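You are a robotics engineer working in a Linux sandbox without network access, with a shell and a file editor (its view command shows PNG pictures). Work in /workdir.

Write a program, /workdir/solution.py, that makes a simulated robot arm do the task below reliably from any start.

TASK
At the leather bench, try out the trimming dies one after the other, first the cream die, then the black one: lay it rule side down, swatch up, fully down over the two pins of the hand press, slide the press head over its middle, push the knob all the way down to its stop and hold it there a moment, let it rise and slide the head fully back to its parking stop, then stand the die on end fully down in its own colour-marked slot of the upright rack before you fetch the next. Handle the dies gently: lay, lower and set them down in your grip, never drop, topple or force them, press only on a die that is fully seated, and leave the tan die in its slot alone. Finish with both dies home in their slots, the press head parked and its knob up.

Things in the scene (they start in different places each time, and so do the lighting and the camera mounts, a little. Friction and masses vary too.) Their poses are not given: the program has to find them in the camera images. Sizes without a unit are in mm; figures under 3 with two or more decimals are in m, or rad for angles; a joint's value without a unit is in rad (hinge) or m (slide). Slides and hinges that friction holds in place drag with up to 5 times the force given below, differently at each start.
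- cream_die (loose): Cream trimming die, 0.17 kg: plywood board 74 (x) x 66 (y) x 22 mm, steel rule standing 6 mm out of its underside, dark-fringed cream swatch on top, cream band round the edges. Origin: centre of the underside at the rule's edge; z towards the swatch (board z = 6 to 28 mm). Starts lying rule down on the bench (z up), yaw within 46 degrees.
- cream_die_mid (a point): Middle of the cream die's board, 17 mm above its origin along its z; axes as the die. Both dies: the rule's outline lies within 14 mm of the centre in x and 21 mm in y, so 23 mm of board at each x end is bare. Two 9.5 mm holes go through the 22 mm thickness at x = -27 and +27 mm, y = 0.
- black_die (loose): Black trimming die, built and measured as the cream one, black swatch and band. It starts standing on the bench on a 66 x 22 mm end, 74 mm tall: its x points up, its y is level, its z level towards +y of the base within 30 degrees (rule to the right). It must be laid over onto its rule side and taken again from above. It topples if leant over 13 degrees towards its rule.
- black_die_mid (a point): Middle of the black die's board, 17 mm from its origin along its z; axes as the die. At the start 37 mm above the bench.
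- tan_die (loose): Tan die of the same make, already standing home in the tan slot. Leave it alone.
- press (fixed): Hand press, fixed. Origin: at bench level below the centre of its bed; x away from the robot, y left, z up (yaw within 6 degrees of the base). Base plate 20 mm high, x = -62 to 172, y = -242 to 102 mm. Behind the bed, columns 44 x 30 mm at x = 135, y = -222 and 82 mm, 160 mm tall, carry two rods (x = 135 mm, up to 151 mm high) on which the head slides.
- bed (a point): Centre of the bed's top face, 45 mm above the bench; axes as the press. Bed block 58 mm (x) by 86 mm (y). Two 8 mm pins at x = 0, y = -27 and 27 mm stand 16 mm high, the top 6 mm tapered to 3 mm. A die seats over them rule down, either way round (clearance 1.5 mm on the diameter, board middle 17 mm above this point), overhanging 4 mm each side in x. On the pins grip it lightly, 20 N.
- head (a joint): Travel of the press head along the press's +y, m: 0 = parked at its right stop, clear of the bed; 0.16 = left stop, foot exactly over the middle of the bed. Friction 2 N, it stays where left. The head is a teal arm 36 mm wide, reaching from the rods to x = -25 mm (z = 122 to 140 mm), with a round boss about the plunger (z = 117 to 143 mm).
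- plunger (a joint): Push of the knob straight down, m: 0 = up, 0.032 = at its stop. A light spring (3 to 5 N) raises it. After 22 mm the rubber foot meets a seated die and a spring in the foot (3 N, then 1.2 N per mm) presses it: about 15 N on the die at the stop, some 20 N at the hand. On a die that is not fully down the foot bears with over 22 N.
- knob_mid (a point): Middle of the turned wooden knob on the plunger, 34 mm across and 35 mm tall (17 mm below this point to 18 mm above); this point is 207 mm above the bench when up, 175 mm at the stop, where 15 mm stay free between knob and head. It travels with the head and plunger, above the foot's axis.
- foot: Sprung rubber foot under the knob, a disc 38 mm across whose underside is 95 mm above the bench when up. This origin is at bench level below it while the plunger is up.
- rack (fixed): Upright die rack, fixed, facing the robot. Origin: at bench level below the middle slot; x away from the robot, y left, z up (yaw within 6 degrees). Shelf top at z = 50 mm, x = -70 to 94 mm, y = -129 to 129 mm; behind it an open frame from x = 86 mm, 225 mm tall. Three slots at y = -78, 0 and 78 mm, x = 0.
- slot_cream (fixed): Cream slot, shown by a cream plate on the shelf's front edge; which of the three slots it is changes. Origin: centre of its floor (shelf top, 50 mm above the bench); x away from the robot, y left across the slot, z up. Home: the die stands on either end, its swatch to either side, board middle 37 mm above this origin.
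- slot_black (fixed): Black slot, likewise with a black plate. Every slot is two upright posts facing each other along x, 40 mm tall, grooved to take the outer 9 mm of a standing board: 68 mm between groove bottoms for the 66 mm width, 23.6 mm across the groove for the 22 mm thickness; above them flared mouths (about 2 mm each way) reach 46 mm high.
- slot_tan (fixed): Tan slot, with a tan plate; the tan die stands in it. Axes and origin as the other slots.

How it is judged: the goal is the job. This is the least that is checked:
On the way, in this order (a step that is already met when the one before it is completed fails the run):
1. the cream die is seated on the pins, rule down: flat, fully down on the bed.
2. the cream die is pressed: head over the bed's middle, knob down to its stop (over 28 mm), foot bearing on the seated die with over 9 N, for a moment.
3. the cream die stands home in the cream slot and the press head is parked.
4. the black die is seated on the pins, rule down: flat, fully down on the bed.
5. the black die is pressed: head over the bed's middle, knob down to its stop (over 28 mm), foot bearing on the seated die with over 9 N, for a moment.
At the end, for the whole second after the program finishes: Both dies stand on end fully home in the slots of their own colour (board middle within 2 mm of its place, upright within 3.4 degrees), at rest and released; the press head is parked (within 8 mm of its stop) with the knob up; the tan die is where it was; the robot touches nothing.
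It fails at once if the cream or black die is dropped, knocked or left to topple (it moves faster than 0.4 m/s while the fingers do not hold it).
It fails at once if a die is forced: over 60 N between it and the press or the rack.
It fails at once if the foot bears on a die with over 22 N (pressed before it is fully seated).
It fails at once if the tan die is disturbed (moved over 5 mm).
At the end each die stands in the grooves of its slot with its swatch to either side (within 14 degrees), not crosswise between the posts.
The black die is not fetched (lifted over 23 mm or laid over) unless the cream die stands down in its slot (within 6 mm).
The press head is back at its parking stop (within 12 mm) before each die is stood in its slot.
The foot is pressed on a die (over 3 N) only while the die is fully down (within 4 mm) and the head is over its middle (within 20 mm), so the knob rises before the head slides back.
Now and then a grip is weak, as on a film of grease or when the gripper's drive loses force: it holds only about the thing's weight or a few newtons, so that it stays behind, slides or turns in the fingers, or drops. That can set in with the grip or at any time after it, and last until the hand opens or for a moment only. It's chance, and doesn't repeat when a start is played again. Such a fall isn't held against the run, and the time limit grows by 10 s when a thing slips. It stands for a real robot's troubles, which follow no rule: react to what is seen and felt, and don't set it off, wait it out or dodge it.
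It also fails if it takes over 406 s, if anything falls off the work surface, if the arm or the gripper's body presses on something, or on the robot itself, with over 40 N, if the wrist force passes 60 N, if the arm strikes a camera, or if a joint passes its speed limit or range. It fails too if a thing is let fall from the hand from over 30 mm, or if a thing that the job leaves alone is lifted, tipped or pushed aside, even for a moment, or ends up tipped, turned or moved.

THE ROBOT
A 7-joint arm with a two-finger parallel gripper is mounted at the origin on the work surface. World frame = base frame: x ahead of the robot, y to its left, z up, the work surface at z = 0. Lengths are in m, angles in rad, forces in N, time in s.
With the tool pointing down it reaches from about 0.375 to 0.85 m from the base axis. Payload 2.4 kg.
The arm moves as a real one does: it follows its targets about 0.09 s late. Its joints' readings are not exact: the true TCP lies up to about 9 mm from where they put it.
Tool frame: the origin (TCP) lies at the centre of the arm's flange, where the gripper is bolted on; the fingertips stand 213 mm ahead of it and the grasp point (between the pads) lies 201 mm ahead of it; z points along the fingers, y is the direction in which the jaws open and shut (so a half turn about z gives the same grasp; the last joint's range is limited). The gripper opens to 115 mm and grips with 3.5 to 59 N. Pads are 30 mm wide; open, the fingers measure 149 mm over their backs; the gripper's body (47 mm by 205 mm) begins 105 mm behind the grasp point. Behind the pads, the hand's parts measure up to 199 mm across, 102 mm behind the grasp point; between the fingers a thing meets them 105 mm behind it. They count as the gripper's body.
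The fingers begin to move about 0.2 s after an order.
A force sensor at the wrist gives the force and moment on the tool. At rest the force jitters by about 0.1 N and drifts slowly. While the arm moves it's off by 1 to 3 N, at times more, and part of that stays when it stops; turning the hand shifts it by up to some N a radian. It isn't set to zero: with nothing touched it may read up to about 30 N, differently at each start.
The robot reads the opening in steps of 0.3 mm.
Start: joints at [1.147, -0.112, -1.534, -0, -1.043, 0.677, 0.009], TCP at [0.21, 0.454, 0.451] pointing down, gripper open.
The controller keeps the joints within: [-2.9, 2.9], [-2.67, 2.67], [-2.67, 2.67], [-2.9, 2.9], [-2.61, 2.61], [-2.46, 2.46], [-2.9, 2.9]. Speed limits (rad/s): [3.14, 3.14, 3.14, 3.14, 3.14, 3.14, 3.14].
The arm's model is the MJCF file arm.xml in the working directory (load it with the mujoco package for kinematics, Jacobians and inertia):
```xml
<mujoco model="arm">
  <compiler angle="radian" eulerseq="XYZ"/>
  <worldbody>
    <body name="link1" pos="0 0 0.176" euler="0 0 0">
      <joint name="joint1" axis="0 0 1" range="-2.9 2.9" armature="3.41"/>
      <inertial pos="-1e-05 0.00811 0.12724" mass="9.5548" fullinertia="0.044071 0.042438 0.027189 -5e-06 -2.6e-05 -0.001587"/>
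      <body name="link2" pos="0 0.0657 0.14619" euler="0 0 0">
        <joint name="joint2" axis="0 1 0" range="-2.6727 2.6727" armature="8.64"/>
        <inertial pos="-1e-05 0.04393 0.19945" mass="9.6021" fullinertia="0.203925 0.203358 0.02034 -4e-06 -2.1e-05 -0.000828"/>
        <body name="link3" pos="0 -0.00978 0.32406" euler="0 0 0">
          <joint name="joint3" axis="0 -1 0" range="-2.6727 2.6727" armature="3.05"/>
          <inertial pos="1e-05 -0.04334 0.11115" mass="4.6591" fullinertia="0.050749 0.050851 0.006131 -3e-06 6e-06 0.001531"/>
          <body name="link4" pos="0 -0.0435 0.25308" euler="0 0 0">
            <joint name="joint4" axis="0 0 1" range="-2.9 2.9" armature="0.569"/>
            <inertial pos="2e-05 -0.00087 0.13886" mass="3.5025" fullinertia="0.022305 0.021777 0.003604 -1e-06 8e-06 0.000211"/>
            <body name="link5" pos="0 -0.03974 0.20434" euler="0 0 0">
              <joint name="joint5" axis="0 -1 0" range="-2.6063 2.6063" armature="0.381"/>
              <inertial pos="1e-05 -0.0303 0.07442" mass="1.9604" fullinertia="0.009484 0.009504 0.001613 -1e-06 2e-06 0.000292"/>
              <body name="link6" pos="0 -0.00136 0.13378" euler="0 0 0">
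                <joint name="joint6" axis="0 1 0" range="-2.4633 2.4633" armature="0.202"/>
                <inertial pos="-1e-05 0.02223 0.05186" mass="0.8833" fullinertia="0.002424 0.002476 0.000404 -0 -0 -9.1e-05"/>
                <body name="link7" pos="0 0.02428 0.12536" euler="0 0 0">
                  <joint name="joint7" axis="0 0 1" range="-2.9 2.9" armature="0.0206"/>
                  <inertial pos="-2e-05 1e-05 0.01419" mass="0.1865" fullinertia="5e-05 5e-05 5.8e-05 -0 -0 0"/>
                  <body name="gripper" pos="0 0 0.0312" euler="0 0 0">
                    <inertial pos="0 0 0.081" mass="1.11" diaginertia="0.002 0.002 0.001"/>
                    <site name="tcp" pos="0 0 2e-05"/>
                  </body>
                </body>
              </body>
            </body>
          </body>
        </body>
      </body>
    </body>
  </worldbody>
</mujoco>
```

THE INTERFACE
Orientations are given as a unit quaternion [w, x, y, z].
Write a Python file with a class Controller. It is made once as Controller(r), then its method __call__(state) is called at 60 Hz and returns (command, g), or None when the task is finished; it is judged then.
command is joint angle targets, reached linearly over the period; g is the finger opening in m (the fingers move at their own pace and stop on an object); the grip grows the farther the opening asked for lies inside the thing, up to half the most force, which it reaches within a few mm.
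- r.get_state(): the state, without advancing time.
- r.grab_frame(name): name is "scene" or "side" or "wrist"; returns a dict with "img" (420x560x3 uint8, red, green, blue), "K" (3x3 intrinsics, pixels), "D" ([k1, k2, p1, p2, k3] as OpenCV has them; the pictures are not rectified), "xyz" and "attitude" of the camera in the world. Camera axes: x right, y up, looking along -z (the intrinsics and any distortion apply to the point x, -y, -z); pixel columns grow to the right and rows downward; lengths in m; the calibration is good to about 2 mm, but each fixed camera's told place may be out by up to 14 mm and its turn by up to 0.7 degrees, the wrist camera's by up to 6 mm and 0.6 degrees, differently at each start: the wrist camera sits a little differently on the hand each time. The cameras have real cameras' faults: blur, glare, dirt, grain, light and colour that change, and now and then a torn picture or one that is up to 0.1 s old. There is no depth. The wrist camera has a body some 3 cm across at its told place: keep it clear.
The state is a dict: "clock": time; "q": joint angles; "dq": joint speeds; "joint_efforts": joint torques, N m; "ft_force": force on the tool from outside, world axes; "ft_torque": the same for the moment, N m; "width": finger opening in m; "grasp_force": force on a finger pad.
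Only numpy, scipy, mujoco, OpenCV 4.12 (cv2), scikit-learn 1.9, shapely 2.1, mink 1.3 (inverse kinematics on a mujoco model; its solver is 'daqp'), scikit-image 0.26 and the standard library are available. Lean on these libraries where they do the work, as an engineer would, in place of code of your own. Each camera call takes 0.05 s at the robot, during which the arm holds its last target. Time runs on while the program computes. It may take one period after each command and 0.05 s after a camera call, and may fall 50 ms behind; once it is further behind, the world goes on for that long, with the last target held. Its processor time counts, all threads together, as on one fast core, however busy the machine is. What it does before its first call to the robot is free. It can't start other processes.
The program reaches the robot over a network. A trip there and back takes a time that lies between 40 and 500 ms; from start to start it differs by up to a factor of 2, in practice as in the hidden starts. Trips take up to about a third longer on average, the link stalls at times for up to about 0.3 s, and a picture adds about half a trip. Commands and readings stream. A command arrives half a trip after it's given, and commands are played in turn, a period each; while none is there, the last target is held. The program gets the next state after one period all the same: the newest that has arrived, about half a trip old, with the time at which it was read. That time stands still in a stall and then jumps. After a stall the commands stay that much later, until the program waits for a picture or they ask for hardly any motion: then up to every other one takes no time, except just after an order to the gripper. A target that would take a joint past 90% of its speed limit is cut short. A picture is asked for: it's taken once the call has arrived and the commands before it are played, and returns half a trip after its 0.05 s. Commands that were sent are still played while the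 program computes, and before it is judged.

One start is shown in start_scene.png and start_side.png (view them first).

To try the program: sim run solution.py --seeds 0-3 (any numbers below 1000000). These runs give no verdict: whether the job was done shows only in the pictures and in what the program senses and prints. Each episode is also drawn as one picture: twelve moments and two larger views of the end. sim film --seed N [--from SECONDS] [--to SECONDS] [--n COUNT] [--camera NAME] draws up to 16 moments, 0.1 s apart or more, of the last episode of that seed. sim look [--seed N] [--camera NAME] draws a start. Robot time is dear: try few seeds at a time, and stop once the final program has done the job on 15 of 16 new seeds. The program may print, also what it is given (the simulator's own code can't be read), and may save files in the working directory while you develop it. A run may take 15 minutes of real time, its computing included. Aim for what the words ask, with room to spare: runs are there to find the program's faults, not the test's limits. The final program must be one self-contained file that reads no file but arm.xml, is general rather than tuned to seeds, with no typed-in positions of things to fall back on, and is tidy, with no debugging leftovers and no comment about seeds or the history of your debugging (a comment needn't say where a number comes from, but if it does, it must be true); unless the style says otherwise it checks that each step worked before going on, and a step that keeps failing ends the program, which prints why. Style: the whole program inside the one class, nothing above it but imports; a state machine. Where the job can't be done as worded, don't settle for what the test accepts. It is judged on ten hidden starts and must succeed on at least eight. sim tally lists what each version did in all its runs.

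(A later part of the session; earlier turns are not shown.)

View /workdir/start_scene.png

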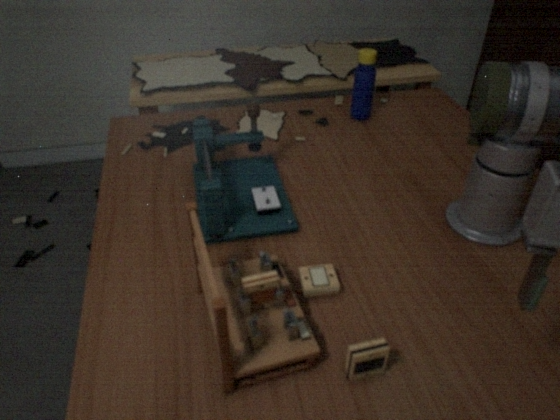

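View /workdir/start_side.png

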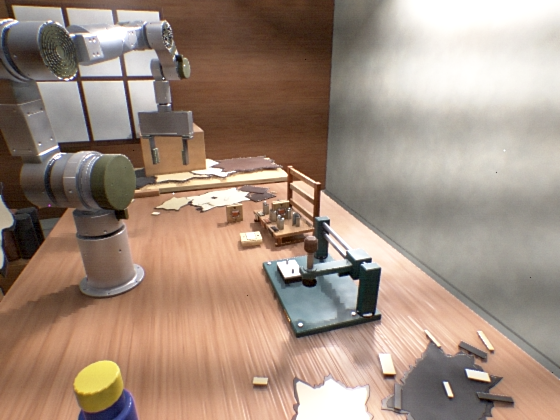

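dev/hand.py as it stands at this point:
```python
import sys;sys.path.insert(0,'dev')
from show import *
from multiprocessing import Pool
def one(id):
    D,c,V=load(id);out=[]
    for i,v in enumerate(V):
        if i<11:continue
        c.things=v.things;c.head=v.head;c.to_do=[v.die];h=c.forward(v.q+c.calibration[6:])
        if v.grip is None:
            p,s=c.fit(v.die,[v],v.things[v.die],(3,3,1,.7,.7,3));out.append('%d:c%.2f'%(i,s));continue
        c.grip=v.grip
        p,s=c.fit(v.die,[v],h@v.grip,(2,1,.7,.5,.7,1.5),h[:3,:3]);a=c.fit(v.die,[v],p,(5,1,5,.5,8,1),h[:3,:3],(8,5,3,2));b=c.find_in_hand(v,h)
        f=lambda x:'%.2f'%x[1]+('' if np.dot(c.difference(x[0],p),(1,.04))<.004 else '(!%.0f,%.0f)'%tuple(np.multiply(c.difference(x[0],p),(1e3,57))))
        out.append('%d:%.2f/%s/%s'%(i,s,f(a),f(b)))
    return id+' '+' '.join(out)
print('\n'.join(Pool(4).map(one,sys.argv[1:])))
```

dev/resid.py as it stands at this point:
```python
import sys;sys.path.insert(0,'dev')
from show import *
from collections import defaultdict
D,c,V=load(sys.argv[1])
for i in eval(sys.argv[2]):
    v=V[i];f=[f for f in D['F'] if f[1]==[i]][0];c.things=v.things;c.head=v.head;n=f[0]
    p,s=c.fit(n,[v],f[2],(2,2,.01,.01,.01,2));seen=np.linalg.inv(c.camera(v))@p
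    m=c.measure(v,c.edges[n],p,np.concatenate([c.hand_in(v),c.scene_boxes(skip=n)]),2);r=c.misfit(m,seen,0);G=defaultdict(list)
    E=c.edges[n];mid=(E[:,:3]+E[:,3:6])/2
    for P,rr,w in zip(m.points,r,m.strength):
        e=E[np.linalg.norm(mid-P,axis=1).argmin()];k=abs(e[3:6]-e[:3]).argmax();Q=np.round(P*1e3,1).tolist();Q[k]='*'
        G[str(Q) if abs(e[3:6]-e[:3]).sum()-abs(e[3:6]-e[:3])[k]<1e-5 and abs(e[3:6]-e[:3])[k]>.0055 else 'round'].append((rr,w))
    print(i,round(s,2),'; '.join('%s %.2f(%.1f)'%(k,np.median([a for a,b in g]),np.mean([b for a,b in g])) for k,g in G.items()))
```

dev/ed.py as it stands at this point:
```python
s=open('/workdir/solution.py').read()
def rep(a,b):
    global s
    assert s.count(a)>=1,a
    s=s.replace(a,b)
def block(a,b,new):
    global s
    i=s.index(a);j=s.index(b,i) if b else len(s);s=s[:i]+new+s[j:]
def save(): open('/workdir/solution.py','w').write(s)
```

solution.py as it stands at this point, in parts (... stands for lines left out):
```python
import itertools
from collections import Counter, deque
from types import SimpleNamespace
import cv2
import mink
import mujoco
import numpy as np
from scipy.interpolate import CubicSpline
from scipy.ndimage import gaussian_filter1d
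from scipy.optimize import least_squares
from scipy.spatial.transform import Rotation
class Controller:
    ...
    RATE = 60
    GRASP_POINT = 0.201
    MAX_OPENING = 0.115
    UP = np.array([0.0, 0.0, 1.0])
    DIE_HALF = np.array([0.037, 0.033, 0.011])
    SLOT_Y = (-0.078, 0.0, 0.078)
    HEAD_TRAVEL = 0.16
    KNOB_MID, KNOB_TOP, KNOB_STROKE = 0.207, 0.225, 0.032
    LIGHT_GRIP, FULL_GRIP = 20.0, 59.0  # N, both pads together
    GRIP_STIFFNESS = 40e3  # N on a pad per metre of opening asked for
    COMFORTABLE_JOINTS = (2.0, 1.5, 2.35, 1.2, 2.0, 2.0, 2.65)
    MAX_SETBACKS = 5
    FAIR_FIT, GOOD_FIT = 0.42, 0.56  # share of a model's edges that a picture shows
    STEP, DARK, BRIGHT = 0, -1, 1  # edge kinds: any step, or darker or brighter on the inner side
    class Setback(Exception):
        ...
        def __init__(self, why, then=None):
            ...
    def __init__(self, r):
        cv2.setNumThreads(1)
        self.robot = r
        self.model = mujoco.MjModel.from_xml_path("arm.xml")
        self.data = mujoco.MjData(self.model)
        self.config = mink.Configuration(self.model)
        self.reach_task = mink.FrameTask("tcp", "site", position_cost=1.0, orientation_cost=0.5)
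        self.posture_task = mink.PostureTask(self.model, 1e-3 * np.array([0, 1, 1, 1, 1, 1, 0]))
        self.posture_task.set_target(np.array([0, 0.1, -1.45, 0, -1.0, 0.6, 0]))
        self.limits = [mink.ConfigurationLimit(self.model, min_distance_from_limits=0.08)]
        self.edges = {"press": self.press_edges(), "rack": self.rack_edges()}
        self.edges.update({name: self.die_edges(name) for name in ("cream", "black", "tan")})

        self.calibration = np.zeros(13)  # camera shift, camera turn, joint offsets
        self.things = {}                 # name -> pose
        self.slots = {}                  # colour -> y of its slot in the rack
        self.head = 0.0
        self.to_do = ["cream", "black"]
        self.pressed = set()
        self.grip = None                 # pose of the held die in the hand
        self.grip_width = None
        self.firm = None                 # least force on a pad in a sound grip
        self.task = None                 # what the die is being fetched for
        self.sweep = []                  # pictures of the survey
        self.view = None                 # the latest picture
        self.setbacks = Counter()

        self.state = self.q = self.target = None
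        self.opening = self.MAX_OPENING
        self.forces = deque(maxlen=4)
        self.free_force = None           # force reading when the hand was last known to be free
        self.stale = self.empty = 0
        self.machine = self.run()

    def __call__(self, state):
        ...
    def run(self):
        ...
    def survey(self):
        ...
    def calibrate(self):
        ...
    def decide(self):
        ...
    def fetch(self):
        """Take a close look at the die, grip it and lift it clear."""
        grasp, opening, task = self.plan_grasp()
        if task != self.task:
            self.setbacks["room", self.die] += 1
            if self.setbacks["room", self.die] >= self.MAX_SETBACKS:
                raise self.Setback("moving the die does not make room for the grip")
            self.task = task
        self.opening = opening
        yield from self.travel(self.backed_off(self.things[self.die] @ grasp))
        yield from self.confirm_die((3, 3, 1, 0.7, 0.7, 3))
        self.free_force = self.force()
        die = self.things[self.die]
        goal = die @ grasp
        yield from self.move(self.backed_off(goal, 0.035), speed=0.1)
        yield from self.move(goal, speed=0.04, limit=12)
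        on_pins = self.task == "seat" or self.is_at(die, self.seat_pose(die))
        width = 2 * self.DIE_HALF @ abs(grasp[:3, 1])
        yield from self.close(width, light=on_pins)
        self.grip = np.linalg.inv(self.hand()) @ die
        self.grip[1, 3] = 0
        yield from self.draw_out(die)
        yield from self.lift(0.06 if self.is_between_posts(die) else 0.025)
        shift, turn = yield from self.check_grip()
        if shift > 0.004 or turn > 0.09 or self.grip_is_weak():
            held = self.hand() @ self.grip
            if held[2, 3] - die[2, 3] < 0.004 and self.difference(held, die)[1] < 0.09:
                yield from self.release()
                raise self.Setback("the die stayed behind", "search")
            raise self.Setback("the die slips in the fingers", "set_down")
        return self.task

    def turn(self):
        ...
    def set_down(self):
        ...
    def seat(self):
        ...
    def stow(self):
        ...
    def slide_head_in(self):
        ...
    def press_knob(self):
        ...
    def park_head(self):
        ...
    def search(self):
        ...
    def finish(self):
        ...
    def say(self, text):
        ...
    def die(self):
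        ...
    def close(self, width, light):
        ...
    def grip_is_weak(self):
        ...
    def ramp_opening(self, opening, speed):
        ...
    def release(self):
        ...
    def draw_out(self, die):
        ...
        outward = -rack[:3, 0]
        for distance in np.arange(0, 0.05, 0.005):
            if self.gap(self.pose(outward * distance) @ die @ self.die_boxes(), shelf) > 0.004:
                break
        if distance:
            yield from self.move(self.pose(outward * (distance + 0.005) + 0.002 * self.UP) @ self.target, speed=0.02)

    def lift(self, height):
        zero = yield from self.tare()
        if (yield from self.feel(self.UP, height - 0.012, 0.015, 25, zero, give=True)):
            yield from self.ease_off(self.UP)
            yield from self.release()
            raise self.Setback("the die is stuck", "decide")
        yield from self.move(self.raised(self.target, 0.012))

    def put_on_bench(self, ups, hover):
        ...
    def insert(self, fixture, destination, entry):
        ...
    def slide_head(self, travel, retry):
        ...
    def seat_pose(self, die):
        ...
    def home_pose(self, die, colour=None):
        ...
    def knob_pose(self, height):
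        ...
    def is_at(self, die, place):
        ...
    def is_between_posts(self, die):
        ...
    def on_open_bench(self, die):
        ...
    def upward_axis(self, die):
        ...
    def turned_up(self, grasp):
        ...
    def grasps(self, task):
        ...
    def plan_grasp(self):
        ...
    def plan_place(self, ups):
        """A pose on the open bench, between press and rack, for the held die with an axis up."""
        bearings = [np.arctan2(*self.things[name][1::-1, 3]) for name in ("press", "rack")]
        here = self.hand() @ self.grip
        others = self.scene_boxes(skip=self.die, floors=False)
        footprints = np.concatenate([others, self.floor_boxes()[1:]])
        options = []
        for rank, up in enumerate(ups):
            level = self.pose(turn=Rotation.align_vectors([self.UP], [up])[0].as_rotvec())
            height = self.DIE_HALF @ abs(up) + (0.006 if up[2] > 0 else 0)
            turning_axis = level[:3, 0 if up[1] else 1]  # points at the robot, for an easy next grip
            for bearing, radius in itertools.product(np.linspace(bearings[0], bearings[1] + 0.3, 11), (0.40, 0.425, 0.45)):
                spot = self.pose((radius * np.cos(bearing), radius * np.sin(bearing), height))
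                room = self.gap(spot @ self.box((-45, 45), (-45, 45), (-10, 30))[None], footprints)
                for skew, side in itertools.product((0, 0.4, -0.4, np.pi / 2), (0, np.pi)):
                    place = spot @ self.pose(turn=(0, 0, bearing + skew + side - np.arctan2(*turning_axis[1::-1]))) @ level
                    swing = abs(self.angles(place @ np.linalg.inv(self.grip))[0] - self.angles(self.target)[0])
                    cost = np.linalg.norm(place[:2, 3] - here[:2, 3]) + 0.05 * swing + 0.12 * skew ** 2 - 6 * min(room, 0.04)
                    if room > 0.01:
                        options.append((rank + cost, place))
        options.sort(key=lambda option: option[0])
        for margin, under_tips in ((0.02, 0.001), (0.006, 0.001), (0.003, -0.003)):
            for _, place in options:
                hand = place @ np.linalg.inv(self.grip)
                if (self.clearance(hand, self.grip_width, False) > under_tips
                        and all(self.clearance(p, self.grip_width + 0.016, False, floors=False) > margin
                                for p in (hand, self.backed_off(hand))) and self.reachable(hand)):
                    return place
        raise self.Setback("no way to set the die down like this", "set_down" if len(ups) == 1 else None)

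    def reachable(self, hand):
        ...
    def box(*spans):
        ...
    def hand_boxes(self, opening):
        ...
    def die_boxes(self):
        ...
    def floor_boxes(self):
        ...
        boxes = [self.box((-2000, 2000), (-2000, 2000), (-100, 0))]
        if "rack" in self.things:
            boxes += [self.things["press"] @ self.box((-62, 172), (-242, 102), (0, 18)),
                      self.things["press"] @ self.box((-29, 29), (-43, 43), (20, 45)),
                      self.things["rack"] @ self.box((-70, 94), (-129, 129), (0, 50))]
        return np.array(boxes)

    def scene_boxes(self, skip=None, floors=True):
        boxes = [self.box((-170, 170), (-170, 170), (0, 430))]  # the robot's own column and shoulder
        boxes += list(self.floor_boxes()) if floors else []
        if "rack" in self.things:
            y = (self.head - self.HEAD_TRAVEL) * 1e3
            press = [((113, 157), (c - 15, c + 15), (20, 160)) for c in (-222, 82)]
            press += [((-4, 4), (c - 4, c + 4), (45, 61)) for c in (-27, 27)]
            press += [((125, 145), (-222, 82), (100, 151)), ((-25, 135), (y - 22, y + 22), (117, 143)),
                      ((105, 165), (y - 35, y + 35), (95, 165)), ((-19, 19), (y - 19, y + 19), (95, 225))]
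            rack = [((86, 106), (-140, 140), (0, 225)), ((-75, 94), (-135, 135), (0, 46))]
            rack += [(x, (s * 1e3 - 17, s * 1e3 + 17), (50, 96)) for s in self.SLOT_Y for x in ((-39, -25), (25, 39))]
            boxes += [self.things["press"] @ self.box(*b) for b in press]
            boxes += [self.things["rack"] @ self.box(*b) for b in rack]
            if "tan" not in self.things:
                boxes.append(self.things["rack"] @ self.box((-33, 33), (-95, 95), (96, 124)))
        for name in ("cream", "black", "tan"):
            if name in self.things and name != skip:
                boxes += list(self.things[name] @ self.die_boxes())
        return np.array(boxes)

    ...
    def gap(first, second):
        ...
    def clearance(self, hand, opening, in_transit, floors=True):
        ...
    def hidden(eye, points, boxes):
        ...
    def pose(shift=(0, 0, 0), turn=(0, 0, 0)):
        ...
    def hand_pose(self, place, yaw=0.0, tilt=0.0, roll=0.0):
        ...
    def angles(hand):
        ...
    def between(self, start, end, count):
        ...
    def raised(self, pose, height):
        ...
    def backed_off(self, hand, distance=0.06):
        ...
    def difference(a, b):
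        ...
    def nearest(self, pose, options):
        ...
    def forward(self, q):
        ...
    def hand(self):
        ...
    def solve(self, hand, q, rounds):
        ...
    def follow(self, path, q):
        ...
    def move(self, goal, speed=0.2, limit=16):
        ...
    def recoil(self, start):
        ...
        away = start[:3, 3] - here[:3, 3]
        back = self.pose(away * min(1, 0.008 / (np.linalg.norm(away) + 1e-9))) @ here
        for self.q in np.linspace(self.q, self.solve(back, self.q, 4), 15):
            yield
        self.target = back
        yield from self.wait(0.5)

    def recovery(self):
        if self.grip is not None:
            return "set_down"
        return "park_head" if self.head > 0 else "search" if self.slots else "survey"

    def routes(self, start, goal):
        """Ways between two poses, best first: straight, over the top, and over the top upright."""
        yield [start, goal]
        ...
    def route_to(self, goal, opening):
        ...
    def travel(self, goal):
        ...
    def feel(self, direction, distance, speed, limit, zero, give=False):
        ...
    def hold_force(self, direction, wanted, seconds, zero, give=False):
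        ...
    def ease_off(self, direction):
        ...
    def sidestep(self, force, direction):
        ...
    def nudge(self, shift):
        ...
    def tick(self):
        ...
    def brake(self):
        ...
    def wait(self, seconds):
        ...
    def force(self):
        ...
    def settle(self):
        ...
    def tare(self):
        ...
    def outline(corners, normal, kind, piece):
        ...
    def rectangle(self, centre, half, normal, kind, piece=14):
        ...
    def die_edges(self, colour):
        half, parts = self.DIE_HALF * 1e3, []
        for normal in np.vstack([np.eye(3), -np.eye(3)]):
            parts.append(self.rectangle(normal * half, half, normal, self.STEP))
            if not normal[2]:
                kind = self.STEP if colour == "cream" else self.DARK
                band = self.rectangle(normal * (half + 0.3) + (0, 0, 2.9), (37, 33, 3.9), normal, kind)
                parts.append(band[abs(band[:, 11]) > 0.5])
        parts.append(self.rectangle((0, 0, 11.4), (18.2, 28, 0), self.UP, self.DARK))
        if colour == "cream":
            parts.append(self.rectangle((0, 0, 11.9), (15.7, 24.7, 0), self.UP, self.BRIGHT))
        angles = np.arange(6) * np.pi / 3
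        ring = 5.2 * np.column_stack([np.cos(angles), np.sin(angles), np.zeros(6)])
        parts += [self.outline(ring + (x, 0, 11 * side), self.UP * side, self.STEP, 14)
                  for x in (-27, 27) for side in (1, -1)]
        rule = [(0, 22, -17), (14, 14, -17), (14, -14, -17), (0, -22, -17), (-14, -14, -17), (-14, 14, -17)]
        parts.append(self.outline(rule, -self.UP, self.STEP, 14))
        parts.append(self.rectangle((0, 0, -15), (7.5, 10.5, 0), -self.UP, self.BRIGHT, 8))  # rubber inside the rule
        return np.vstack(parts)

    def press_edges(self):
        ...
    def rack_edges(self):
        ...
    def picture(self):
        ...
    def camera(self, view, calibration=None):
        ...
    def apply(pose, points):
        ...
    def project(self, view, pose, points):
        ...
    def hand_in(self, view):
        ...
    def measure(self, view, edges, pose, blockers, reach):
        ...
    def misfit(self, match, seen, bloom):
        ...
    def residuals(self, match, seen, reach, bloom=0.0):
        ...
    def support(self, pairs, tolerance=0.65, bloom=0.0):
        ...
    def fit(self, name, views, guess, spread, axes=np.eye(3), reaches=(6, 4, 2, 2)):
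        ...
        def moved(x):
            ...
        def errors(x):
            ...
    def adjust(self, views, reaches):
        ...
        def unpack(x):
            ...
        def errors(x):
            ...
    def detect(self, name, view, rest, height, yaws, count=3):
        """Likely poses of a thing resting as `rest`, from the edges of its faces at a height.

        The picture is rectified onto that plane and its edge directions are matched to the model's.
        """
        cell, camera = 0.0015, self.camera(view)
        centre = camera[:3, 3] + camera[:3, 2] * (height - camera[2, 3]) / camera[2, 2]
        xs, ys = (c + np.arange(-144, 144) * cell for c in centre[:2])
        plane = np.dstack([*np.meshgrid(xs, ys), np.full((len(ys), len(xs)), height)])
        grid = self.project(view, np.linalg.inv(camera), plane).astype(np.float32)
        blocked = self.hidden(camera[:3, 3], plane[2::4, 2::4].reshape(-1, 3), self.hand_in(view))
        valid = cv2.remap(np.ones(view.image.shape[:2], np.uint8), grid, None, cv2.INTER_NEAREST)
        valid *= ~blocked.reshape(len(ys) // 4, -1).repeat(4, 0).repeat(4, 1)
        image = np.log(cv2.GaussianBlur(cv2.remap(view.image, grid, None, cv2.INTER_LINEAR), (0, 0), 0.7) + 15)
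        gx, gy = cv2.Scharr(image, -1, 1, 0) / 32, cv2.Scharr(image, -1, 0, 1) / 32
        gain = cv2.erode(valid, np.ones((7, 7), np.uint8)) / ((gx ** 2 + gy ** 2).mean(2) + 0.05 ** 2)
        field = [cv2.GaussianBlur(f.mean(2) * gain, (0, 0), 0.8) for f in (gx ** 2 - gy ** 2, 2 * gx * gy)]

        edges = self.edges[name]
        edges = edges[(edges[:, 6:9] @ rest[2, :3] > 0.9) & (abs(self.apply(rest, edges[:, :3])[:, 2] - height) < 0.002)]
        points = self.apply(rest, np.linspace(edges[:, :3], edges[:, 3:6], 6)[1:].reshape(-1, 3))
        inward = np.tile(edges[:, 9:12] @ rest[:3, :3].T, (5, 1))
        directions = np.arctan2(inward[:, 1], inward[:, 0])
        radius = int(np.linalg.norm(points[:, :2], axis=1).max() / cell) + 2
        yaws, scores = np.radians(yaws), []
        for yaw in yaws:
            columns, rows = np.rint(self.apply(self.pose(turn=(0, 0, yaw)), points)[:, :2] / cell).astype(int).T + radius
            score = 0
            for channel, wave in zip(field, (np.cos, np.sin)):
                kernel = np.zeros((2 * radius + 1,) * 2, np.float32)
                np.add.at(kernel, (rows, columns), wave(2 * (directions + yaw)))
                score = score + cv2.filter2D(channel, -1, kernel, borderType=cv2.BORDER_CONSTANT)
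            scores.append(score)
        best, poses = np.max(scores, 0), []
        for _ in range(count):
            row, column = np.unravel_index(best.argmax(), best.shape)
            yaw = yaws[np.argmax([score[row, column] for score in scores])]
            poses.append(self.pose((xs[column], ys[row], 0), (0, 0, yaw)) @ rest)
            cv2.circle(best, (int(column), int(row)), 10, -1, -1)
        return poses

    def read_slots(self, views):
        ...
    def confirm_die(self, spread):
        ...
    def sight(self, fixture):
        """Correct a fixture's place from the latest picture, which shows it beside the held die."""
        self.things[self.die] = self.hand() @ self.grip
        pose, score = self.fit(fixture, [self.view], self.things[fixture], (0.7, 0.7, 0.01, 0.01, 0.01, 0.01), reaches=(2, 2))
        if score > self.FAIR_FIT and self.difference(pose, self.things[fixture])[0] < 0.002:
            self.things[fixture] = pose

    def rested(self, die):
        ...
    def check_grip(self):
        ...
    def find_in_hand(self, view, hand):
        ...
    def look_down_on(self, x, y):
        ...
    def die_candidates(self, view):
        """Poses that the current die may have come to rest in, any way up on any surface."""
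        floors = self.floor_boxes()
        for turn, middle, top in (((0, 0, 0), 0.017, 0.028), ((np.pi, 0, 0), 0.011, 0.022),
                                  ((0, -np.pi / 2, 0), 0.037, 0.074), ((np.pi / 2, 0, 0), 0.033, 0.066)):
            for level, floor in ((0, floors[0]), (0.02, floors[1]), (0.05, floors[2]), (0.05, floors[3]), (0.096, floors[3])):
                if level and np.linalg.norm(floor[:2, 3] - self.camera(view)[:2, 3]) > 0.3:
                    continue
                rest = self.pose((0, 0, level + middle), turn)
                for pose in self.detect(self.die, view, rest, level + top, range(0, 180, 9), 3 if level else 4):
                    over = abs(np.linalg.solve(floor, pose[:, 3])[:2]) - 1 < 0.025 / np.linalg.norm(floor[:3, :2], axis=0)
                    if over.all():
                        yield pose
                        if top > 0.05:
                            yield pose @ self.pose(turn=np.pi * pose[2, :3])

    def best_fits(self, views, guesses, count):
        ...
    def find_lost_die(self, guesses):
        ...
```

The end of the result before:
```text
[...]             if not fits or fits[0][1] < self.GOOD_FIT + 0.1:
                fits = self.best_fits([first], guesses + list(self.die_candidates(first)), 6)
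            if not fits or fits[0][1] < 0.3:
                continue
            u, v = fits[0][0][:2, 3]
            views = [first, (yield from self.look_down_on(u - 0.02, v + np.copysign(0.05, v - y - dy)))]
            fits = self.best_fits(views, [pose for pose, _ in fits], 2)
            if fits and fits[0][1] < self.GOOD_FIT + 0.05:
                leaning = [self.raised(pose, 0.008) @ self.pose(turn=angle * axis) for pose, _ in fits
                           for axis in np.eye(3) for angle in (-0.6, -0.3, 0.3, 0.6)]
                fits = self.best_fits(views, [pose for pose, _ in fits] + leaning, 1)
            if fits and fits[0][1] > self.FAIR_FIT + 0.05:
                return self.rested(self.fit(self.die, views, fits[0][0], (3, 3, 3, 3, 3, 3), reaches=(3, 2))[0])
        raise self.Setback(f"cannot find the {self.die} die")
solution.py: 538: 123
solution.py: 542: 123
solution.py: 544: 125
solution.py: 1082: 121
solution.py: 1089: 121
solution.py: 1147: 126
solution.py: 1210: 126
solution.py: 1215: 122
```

```bash
cd /workdir; export OMP_NUM_THREADS=1 OPENBLAS_NUM_THREADS=1; sed -i 's/-self.UP, self.BRIGHT, 8))  # rubber/-self.UP, self.STEP, 8))  # rubber/' solution.py; python dev/hand.py 4645548 | tr ' ' '\n' | sed -n 10,23p | xargs; python dev/resid.py 4645548 '[20,21,26,27,30]' | cut -c1-900
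cp solution.py /tmp/s.py; sed -i '/^        rule = /d; /self.outline(rule/d' solution.py; python dev/hand.py 4645548 | tr ' ' '\n' | sed -n 10,23p | xargs; cp /tmp/s.py solution.py
```

```text
19:c0.62 20:0.55/0.54/0.56(!2,14) 21:0.56/0.56/0.56 22:c0.66 23:c0.17 24:c0.15 25:c0.60 26:0.46/0.50(!7,5)/0.58(!2,8) 27:0.55/0.57/0.57 28:c0.74 29:c0.67 30:0.54/0.54/0.54 31:0.53/0.52(!6,2)/0.57(!1,11) 32:c0.61
20 0.55 ['*', -33.0, -11.0] -0.09(1.0); [37.0, '*', -11.0] -0.50(1.0); ['*', 33.0, -11.0] -0.24(1.0); [-37.0, '*', -11.0] -0.70(1.0); round 0.49(0.9); [14.0, '*', -17.0] 0.69(0.2); [-14.0, '*', -17.0] 0.15(1.0); ['*', -10.5, -15.0] 1.03(1.0); [7.5, '*', -15.0] 0.25(1.0); ['*', 10.5, -15.0] 0.82(1.0); [-7.5, '*', -15.0] 1.87(1.0)
21 0.55 ['*', -33.0, -11.0] 0.06(1.0); [37.0, '*', -11.0] 0.25(1.0); ['*', 33.0, -11.0] -0.06(1.0); [-37.0, '*', -11.0] -0.18(0.9); round 0.19(1.0); [14.0, '*', -17.0] -0.93(0.9); [-14.0, '*', -17.0] -0.82(1.0); ['*', -10.5, -15.0] 0.78(1.0); [7.5, '*', -15.0] 1.38(1.0); ['*', 10.5, -15.0] 0.90(1.0); [-7.5, '*', -15.0] 0.38(1.0)
26 0.46 ['*', 33.0, -11.0] 0.00(1.0); [37.0, 33.0, '*'] -0.85(1.0); ['*', 33.0, 11.0] 1.60(0.4); [-37.0, 33.0, '*'] -0.88(1.0); ['*', 33.3, -1.0] -0.30(1.0); ['*', 33.3, 6.8] 0.00(0.4); ['*', -33.0, -11.0] 0.45(1.0); [37.0, '*', -11.0] 0.48(1.0); [-37.0, '*', -11.0] 1.50(0.9); round -0.24(0.7); [14.0, '*', -17.0] -1.01(1.0); [-14.0, '*', -17.0] -1.21(1.0); ['*', -10.5, -15.0] 0.51(0.1); [7.5, '*', -15.0] 1.16(0.9); ['*', 10.5, -15.0] 0.58(0.9); [-7.5, '*', -15.0] 0.44(1.0)
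27 0.52 ['*', 33.0, -11.0] 0.00(0.7); [37.0, 33.0, '*'] 0.76(1.0); ['*', 33.0, 11.0] -0.59(1.0); [-37.0, 33.0, '*'] 0.82(1.0); ['*', 33.3, -1.0] -0.29(0.9); ['*', 33.3, 6.8] 1.13(1.0); ['*', -33.0, -11.0] 0.68(1.0); [37.0, '*', -11.0] 0.50(1.0); [-37.0, '*', -11.0] -0.51(1.0); round 0.91(1.0); [14.0, '*', -17.0] -1.10(1.0); [-14.0, '*', -17.0] -0.77(1.0); ['*', -10.5, -15.0] 1.49(1.0); [7.5, '*', -15.0] 0.71(1.0); ['*', 10.5, -15.0] 0.64(1.0); [-7.5, '*', -15.0] 0.79(1.0)
30 0.53 ['*', -33.0, -11.0] 0.20(1.0); [37.0, '*', -11.0] 1.37(0.9); ['*', 33.0, -11.0] -0.01(1.0); [-37.0, '*', -11.0] 0.36(1.0); round 0.12(1.0); [14.0, '*', -17.0] -0.89(1.0); [-14.0, '*', -17.0] -0.49(0.9); ['*', -10.5, -15.0] 0.85(1.0); [7.5, '*', -15.0] 0.10(1.0); ['*', 10.5, -15.0] 1.02(1.0); [-7.5, '*', -15.0] 1.41(1.0)
19:c0.69 20:0.58/0.55/0.65 21:0.57/0.59/0.58 22:c0.68 23:c0.17 24:c0.15 25:c0.61 26:0.42/0.44/0.59(!2,8) 27:0.55/0.58/0.58 28:c0.74 29:c0.70 30:0.53/0.61(!4,3)/0.61(!5,3) 31:0.56/0.61(!6,2)/0.61(!6,2) 32:c0.67
```

```bash
cd /workdir; export OMP_NUM_THREADS=1 OPENBLAS_NUM_THREADS=1; sed -i '/^        rule = /d; /self.outline(rule/d; s/(7.5, 10.5, 0)/(8.2, 11.2, 0)/' solution.py; python - <<'E'
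import sys;sys.path.insert(0,'dev')
from ed import *
rep('''            for bearing, radius in itertools.product(np.linspace(bearings[0], bearings[1] + 0.3, 11), (0.40, 0.425, 0.45)):
''','''            heading = np.arctan2(turning_axis[1], turning_axis[0])
            for bearing, radius in itertools.product(np.linspace(right, left + 0.3, 11), (0.40, 0.425, 0.45)):
''')
rep('''bearings = [np.arctan2(*self.things[name][1::-1, 3]) for name in ("press", "rack")]''','''right, left = (np.arctan2(self.things[name][1, 3], self.things[name][0, 3]) for name in ("press", "rack"))''')
rep("bearing + skew + side - np.arctan2(*turning_axis[1::-1]))","bearing + skew + side - heading)")
rep('''                    cost = np.linalg.norm(place[:2, 3] - here[:2, 3]) + 0.05 * swing + 0.12 * skew ** 2 - 6 * min(room, 0.04)
''','''                    way = np.linalg.norm(place[:2, 3] - here[:2, 3])
                    cost = way + 0.05 * swing + 0.12 * skew ** 2 - 6 * min(room, 0.04)
''')
rep('''        edges = edges[(edges[:, 6:9] @ rest[2, :3] > 0.9) & (abs(self.apply(rest, edges[:, :3])[:, 2] - height) < 0.002)]
''','''        in_plane = abs(self.apply(rest, edges[:, :3])[:, 2] - height) < 0.002
        edges = edges[in_plane & (edges[:, 6:9] @ rest[2, :3] > 0.9)]
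''')
rep('''            columns, rows = np.rint(self.apply(self.pose(turn=(0, 0, yaw)), points)[:, :2] / cell).astype(int).T + radius
''','''            turned = self.apply(self.pose(turn=(0, 0, yaw)), points)
            columns, rows = np.rint(turned[:, :2] / cell).astype(int).T + radius
''')
rep('''        pose, score = self.fit(fixture, [self.view], self.things[fixture], (0.7, 0.7, 0.01, 0.01, 0.01, 0.01), reaches=(2, 2))
''','''        sideways = (0.7, 0.7, 0.01, 0.01, 0.01, 0.01)
        pose, score = self.fit(fixture, [self.view], self.things[fixture], sideways, reaches=(2, 2))
''')
rep('''        floors = self.floor_boxes()
''','''        bench, plate, bed, shelf = self.floor_boxes()
''')
rep("((0, floors[0]), (0.02, floors[1]), (0.05, floors[2]), (0.05, floors[3]), (0.096, floors[3]))","((0, bench), (0.02, plate), (0.05, bed), (0.05, shelf), (0.096, shelf))")
rep('''                    over = abs(np.linalg.solve(floor, pose[:, 3])[:2]) - 1 < 0.025 / np.linalg.norm(floor[:3, :2], axis=0)
                    if over.all():
''','''                    beyond = (abs(np.linalg.solve(floor, pose[:, 3])[:2]) - 1) * np.linalg.norm(floor[:3, :2], axis=0)
                    if beyond.max() < 0.025:
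''')
rep('''        self.head = 0.0
''','''        self.head = 0.0                  # travel of the press head
''')
rep('''        self.stale = self.empty = 0
''','''        self.stale = 0                   # periods for which no new reading has come
        self.empty = 0                   # periods for which the pads have felt nothing
''')
rep('''    def scene_boxes(self, skip=None, floors=True):
''','''    def scene_boxes(self, skip=None, floors=True):
        """Everything known that the hand can hit or that can block the view, less the die `skip`."""
''')
rep('''            press = [((113''','''            # Columns, pins, rods, head arm, carriage and plunger; then the rack's frame, base and posts.
            press = [((113''')
rep('''    def recovery(self):
''','''    def recovery(self):
        """The state to go on in after a move has failed."""
''')
rep('''    def lift(self, height):
''','''    def lift(self, height):
        """Raise the held die, slowly and giving way sideways until it is nearly clear."""
''')
rep('''        self.grip = np.linalg.inv(self.hand()) @ die
        self.grip[1, 3] = 0
''','''        self.grip = np.linalg.inv(self.hand()) @ die
        self.grip[1, 3] = 0  # the fingers centre it
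''')
rep("on_pins = self.task","meets_pins = self.task");rep("light=on_pins","light=meets_pins")
save()
E
awk 'length>120{print FNR": "length}' solution.py; python dev/hand.py 4645548 | tr ' ' '\n' | sed -n 10,23p | xargs; python dev/plan.py 24 | cut -c1-200; md5sum solution.py; time sim run solution.py --seeds 100-103 | tee dev/final1.txt
```

```text
19:c0.68 20:0.59/0.63(!3,2)/0.63(!3,2) 21:0.68/0.69/0.69 22:c0.72 23:c0.17 24:c0.15 25:c0.62 26:0.47/0.50/0.66(!2,8) 27:0.61/0.65/0.65 28:c0.76 29:c0.74 30:0.66/0.65/0.65 31:0.56/0.55(!2,3)/0.62 32:c0.66
0d94b36104f6f9668b75cd57bedb8e1b  solution.py
seed 100: ran (305.54 s, 5.31 s of it while the program computed)
  peaks (forces smoothed over 0.04 s; joint_speed as a share of its limit): {'wrist_N': 32.96, 'joint_speed': 0.59}
  printed:
    [ 46.5 s] The die stopped +0.5 mm from fully down.
    [ 61.4 s] Head slid to 160.0 mm.
    [ 71.0 s] Knob pushed 31.4 mm with 30 N.
    [ 82.7 s] Head slid to 0.0 mm.
    [104.6 s] The die met the bench +0.2 mm from the expected height.
    [128.2 s] The die stopped +0.6 mm from fully down.
    [130.9 s] The cream die is home.
    [138.5 s] fetch: no firm grip on the die
    [154.6 s] The die met the bench +1.0 mm from the expected height.
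    [181.1 s] The die stopped +0.9 mm from fully down.
    [196.2 s] Head slid to 160.0 mm.
    [206.2 s] Knob pushed 31.4 mm with 33 N.
    [217.7 s] Head slid to 0.0 mm.
    [240.0 s] The die met the bench -0.3 mm from the expected height.
    [262.1 s] The die stopped +33.6 mm from fully down.
    [265.5 s] stow: the die slips in the fingers
    [269.9 s] set_down: the die slips in the fingers
    [279.2 s] The die met the bench +1.0 mm from the expected height.
    [300.4 s] The die stopped +0.6 mm from fully down.
    [303.3 s] The black die is home.
    [304.0 s] Both dies are tried out and home, and the press is parked.
seed 101: ran (262.62 s, 3.65 s of it while the program computed)
  peaks (forces smoothed over 0.04 s; joint_speed as a share of its limit): {'wrist_N': 31.02, 'joint_speed': 0.59}
  printed:
    [ 46.9 s] The die stopped -0.2 mm from fully down.
    [ 62.4 s] Head slid to 160.0 mm.
    [ 72.2 s] Knob pushed 31.2 mm with 29 N.
    [ 84.4 s] Head slid to 0.0 mm.
    [106.1 s] The die met the bench +0.0 mm from the expected height.
    [130.9 s] The die stopped +0.8 mm from fully down.
    [133.7 s] The cream die is home.
    [152.2 s] The die met the bench +0.3 mm from the expected height.
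    [175.8 s] The die stopped +0.7 mm from fully down.
    [191.5 s] Head slid to 160.0 mm.
    [201.4 s] Knob pushed 31.2 mm with 30 N.
    [213.4 s] Head slid to 0.0 mm.
    [234.7 s] The die met the bench +0.1 mm from the expected height.
    [257.6 s] The die stopped +0.5 mm from fully down.
    [260.4 s] The black die is home.
    [261.2 s] Both dies are tried out and home, and the press is parked.
seed 102: ran (260.91 s, 4.21 s of it while the program computed)
  peaks (forces smoothed over 0.04 s; joint_speed as a share of its limit): {'wrist_N': 32.55, 'joint_speed': 0.59}
  printed:
    [ 47.3 s] The die stopped -0.0 mm from fully down.
    [ 62.7 s] Head slid to 160.0 mm.
    [ 72.1 s] Knob pushed 30.5 mm with 29 N.
    [ 84.3 s] Head slid to 0.0 mm.
    [105.8 s] The die met the bench -0.0 mm from the expected height.
    [129.7 s] The die stopped +0.8 mm from fully down.
    [132.6 s] The cream die is home.
    [150.5 s] The die met the bench +1.0 mm from the expected height.
    [174.1 s] The die stopped +1.0 mm from fully down.
    [189.6 s] Head slid to 160.0 mm.
    [199.2 s] Knob pushed 30.5 mm with 32 N.
    [211.2 s] Head slid to 0.0 mm.
    [232.6 s] The die met the bench +0.0 mm from the expected height.
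    [255.9 s] The die stopped +0.9 mm from fully down.
    [258.7 s] The black die is home.
    [259.4 s] Both dies are tried out and home, and the press is parked.
seed 103: ran (270.12 s, 3.84 s of it while the program computed)
  peaks (forces smoothed over 0.04 s; joint_speed as a share of its limit): {'wrist_N': 33.45, 'joint_speed': 0.6}
  printed:
    [ 49.1 s] The die stopped +0.3 mm from fully down.
    [ 64.1 s] Head slid to 160.0 mm.
    [ 74.0 s] Knob pushed 31.8 mm with 33 N.
    [ 86.0 s] Head slid to 0.0 mm.
    [108.3 s] The die met the bench -0.1 mm from the expected height.
    [133.6 s] The die stopped +0.7 mm from fully down.
    [136.4 s] The cream die is home.
    [155.6 s] The die met the bench +0.7 mm from the expected height.
    [182.3 s] The die stopped +0.8 mm from fully down.
    [197.3 s] Head slid to 160.0 mm.
    [207.0 s] Knob pushed 31.8 mm with 31 N.
    [219.0 s] Head slid to 0.0 mm.
    [241.6 s] The die met the bench -0.2 mm from the expected height.
    [265.0 s] The die stopped +0.9 mm from fully down.
    [267.9 s] The black die is home.
    [268.6 s] Both dies are tried out and home, and the press is parked.
seed 100 drawn, picture: /workdir/pics/film_37_100.png
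seed 101 drawn, picture: /workdir/pics/film_37_101.png
seed 102 drawn, picture: /workdir/pics/film_37_102.png
seed 103 drawn, picture: /workdir/pics/film_37_103.png
4 run
multiprocessing.pool.RemoteTraceback: 
"""
Traceback (most recent call last):
  File "/workdir/dev/plan.py", line 48, in trial
    while 1:next(g)
            ~~~~^^^
  File "/workdir/solution.py", line 199, in fetch
    if shift > 0.004 or turn > 0.09 or self.grip_is_weak():
                                       ~~~~~~~~~~~~~~~~~^^
  File "/workdir/solution.py", line 305, in grip_is_weak
    return self.state["grasp_force"] < self.firm
           ~~~~~~~~~~^^^^^^^^^^^^^^^
KeyError: 'grasp_force'
"""

The above exception was the direct cause of the following exception:

Traceback (most recent call last):
  File "/workdir/dev/plan.py", line 57, in <module>
    R=Pool(4).starmap(trial,[(i,odd) for i in range(int(sys.argv[1]))]);print(Counter(r[0] for r in R));A=np.array([r[1] for r in R if r[1]]);print(A.mean(0)[:3],A.max(0)[:3],A.min(0)[3:10],A.max(0)[10:])
KeyError: 'grasp_force'

real	4m23.099s
user	0m0.026s
sys	0m0.015s
```

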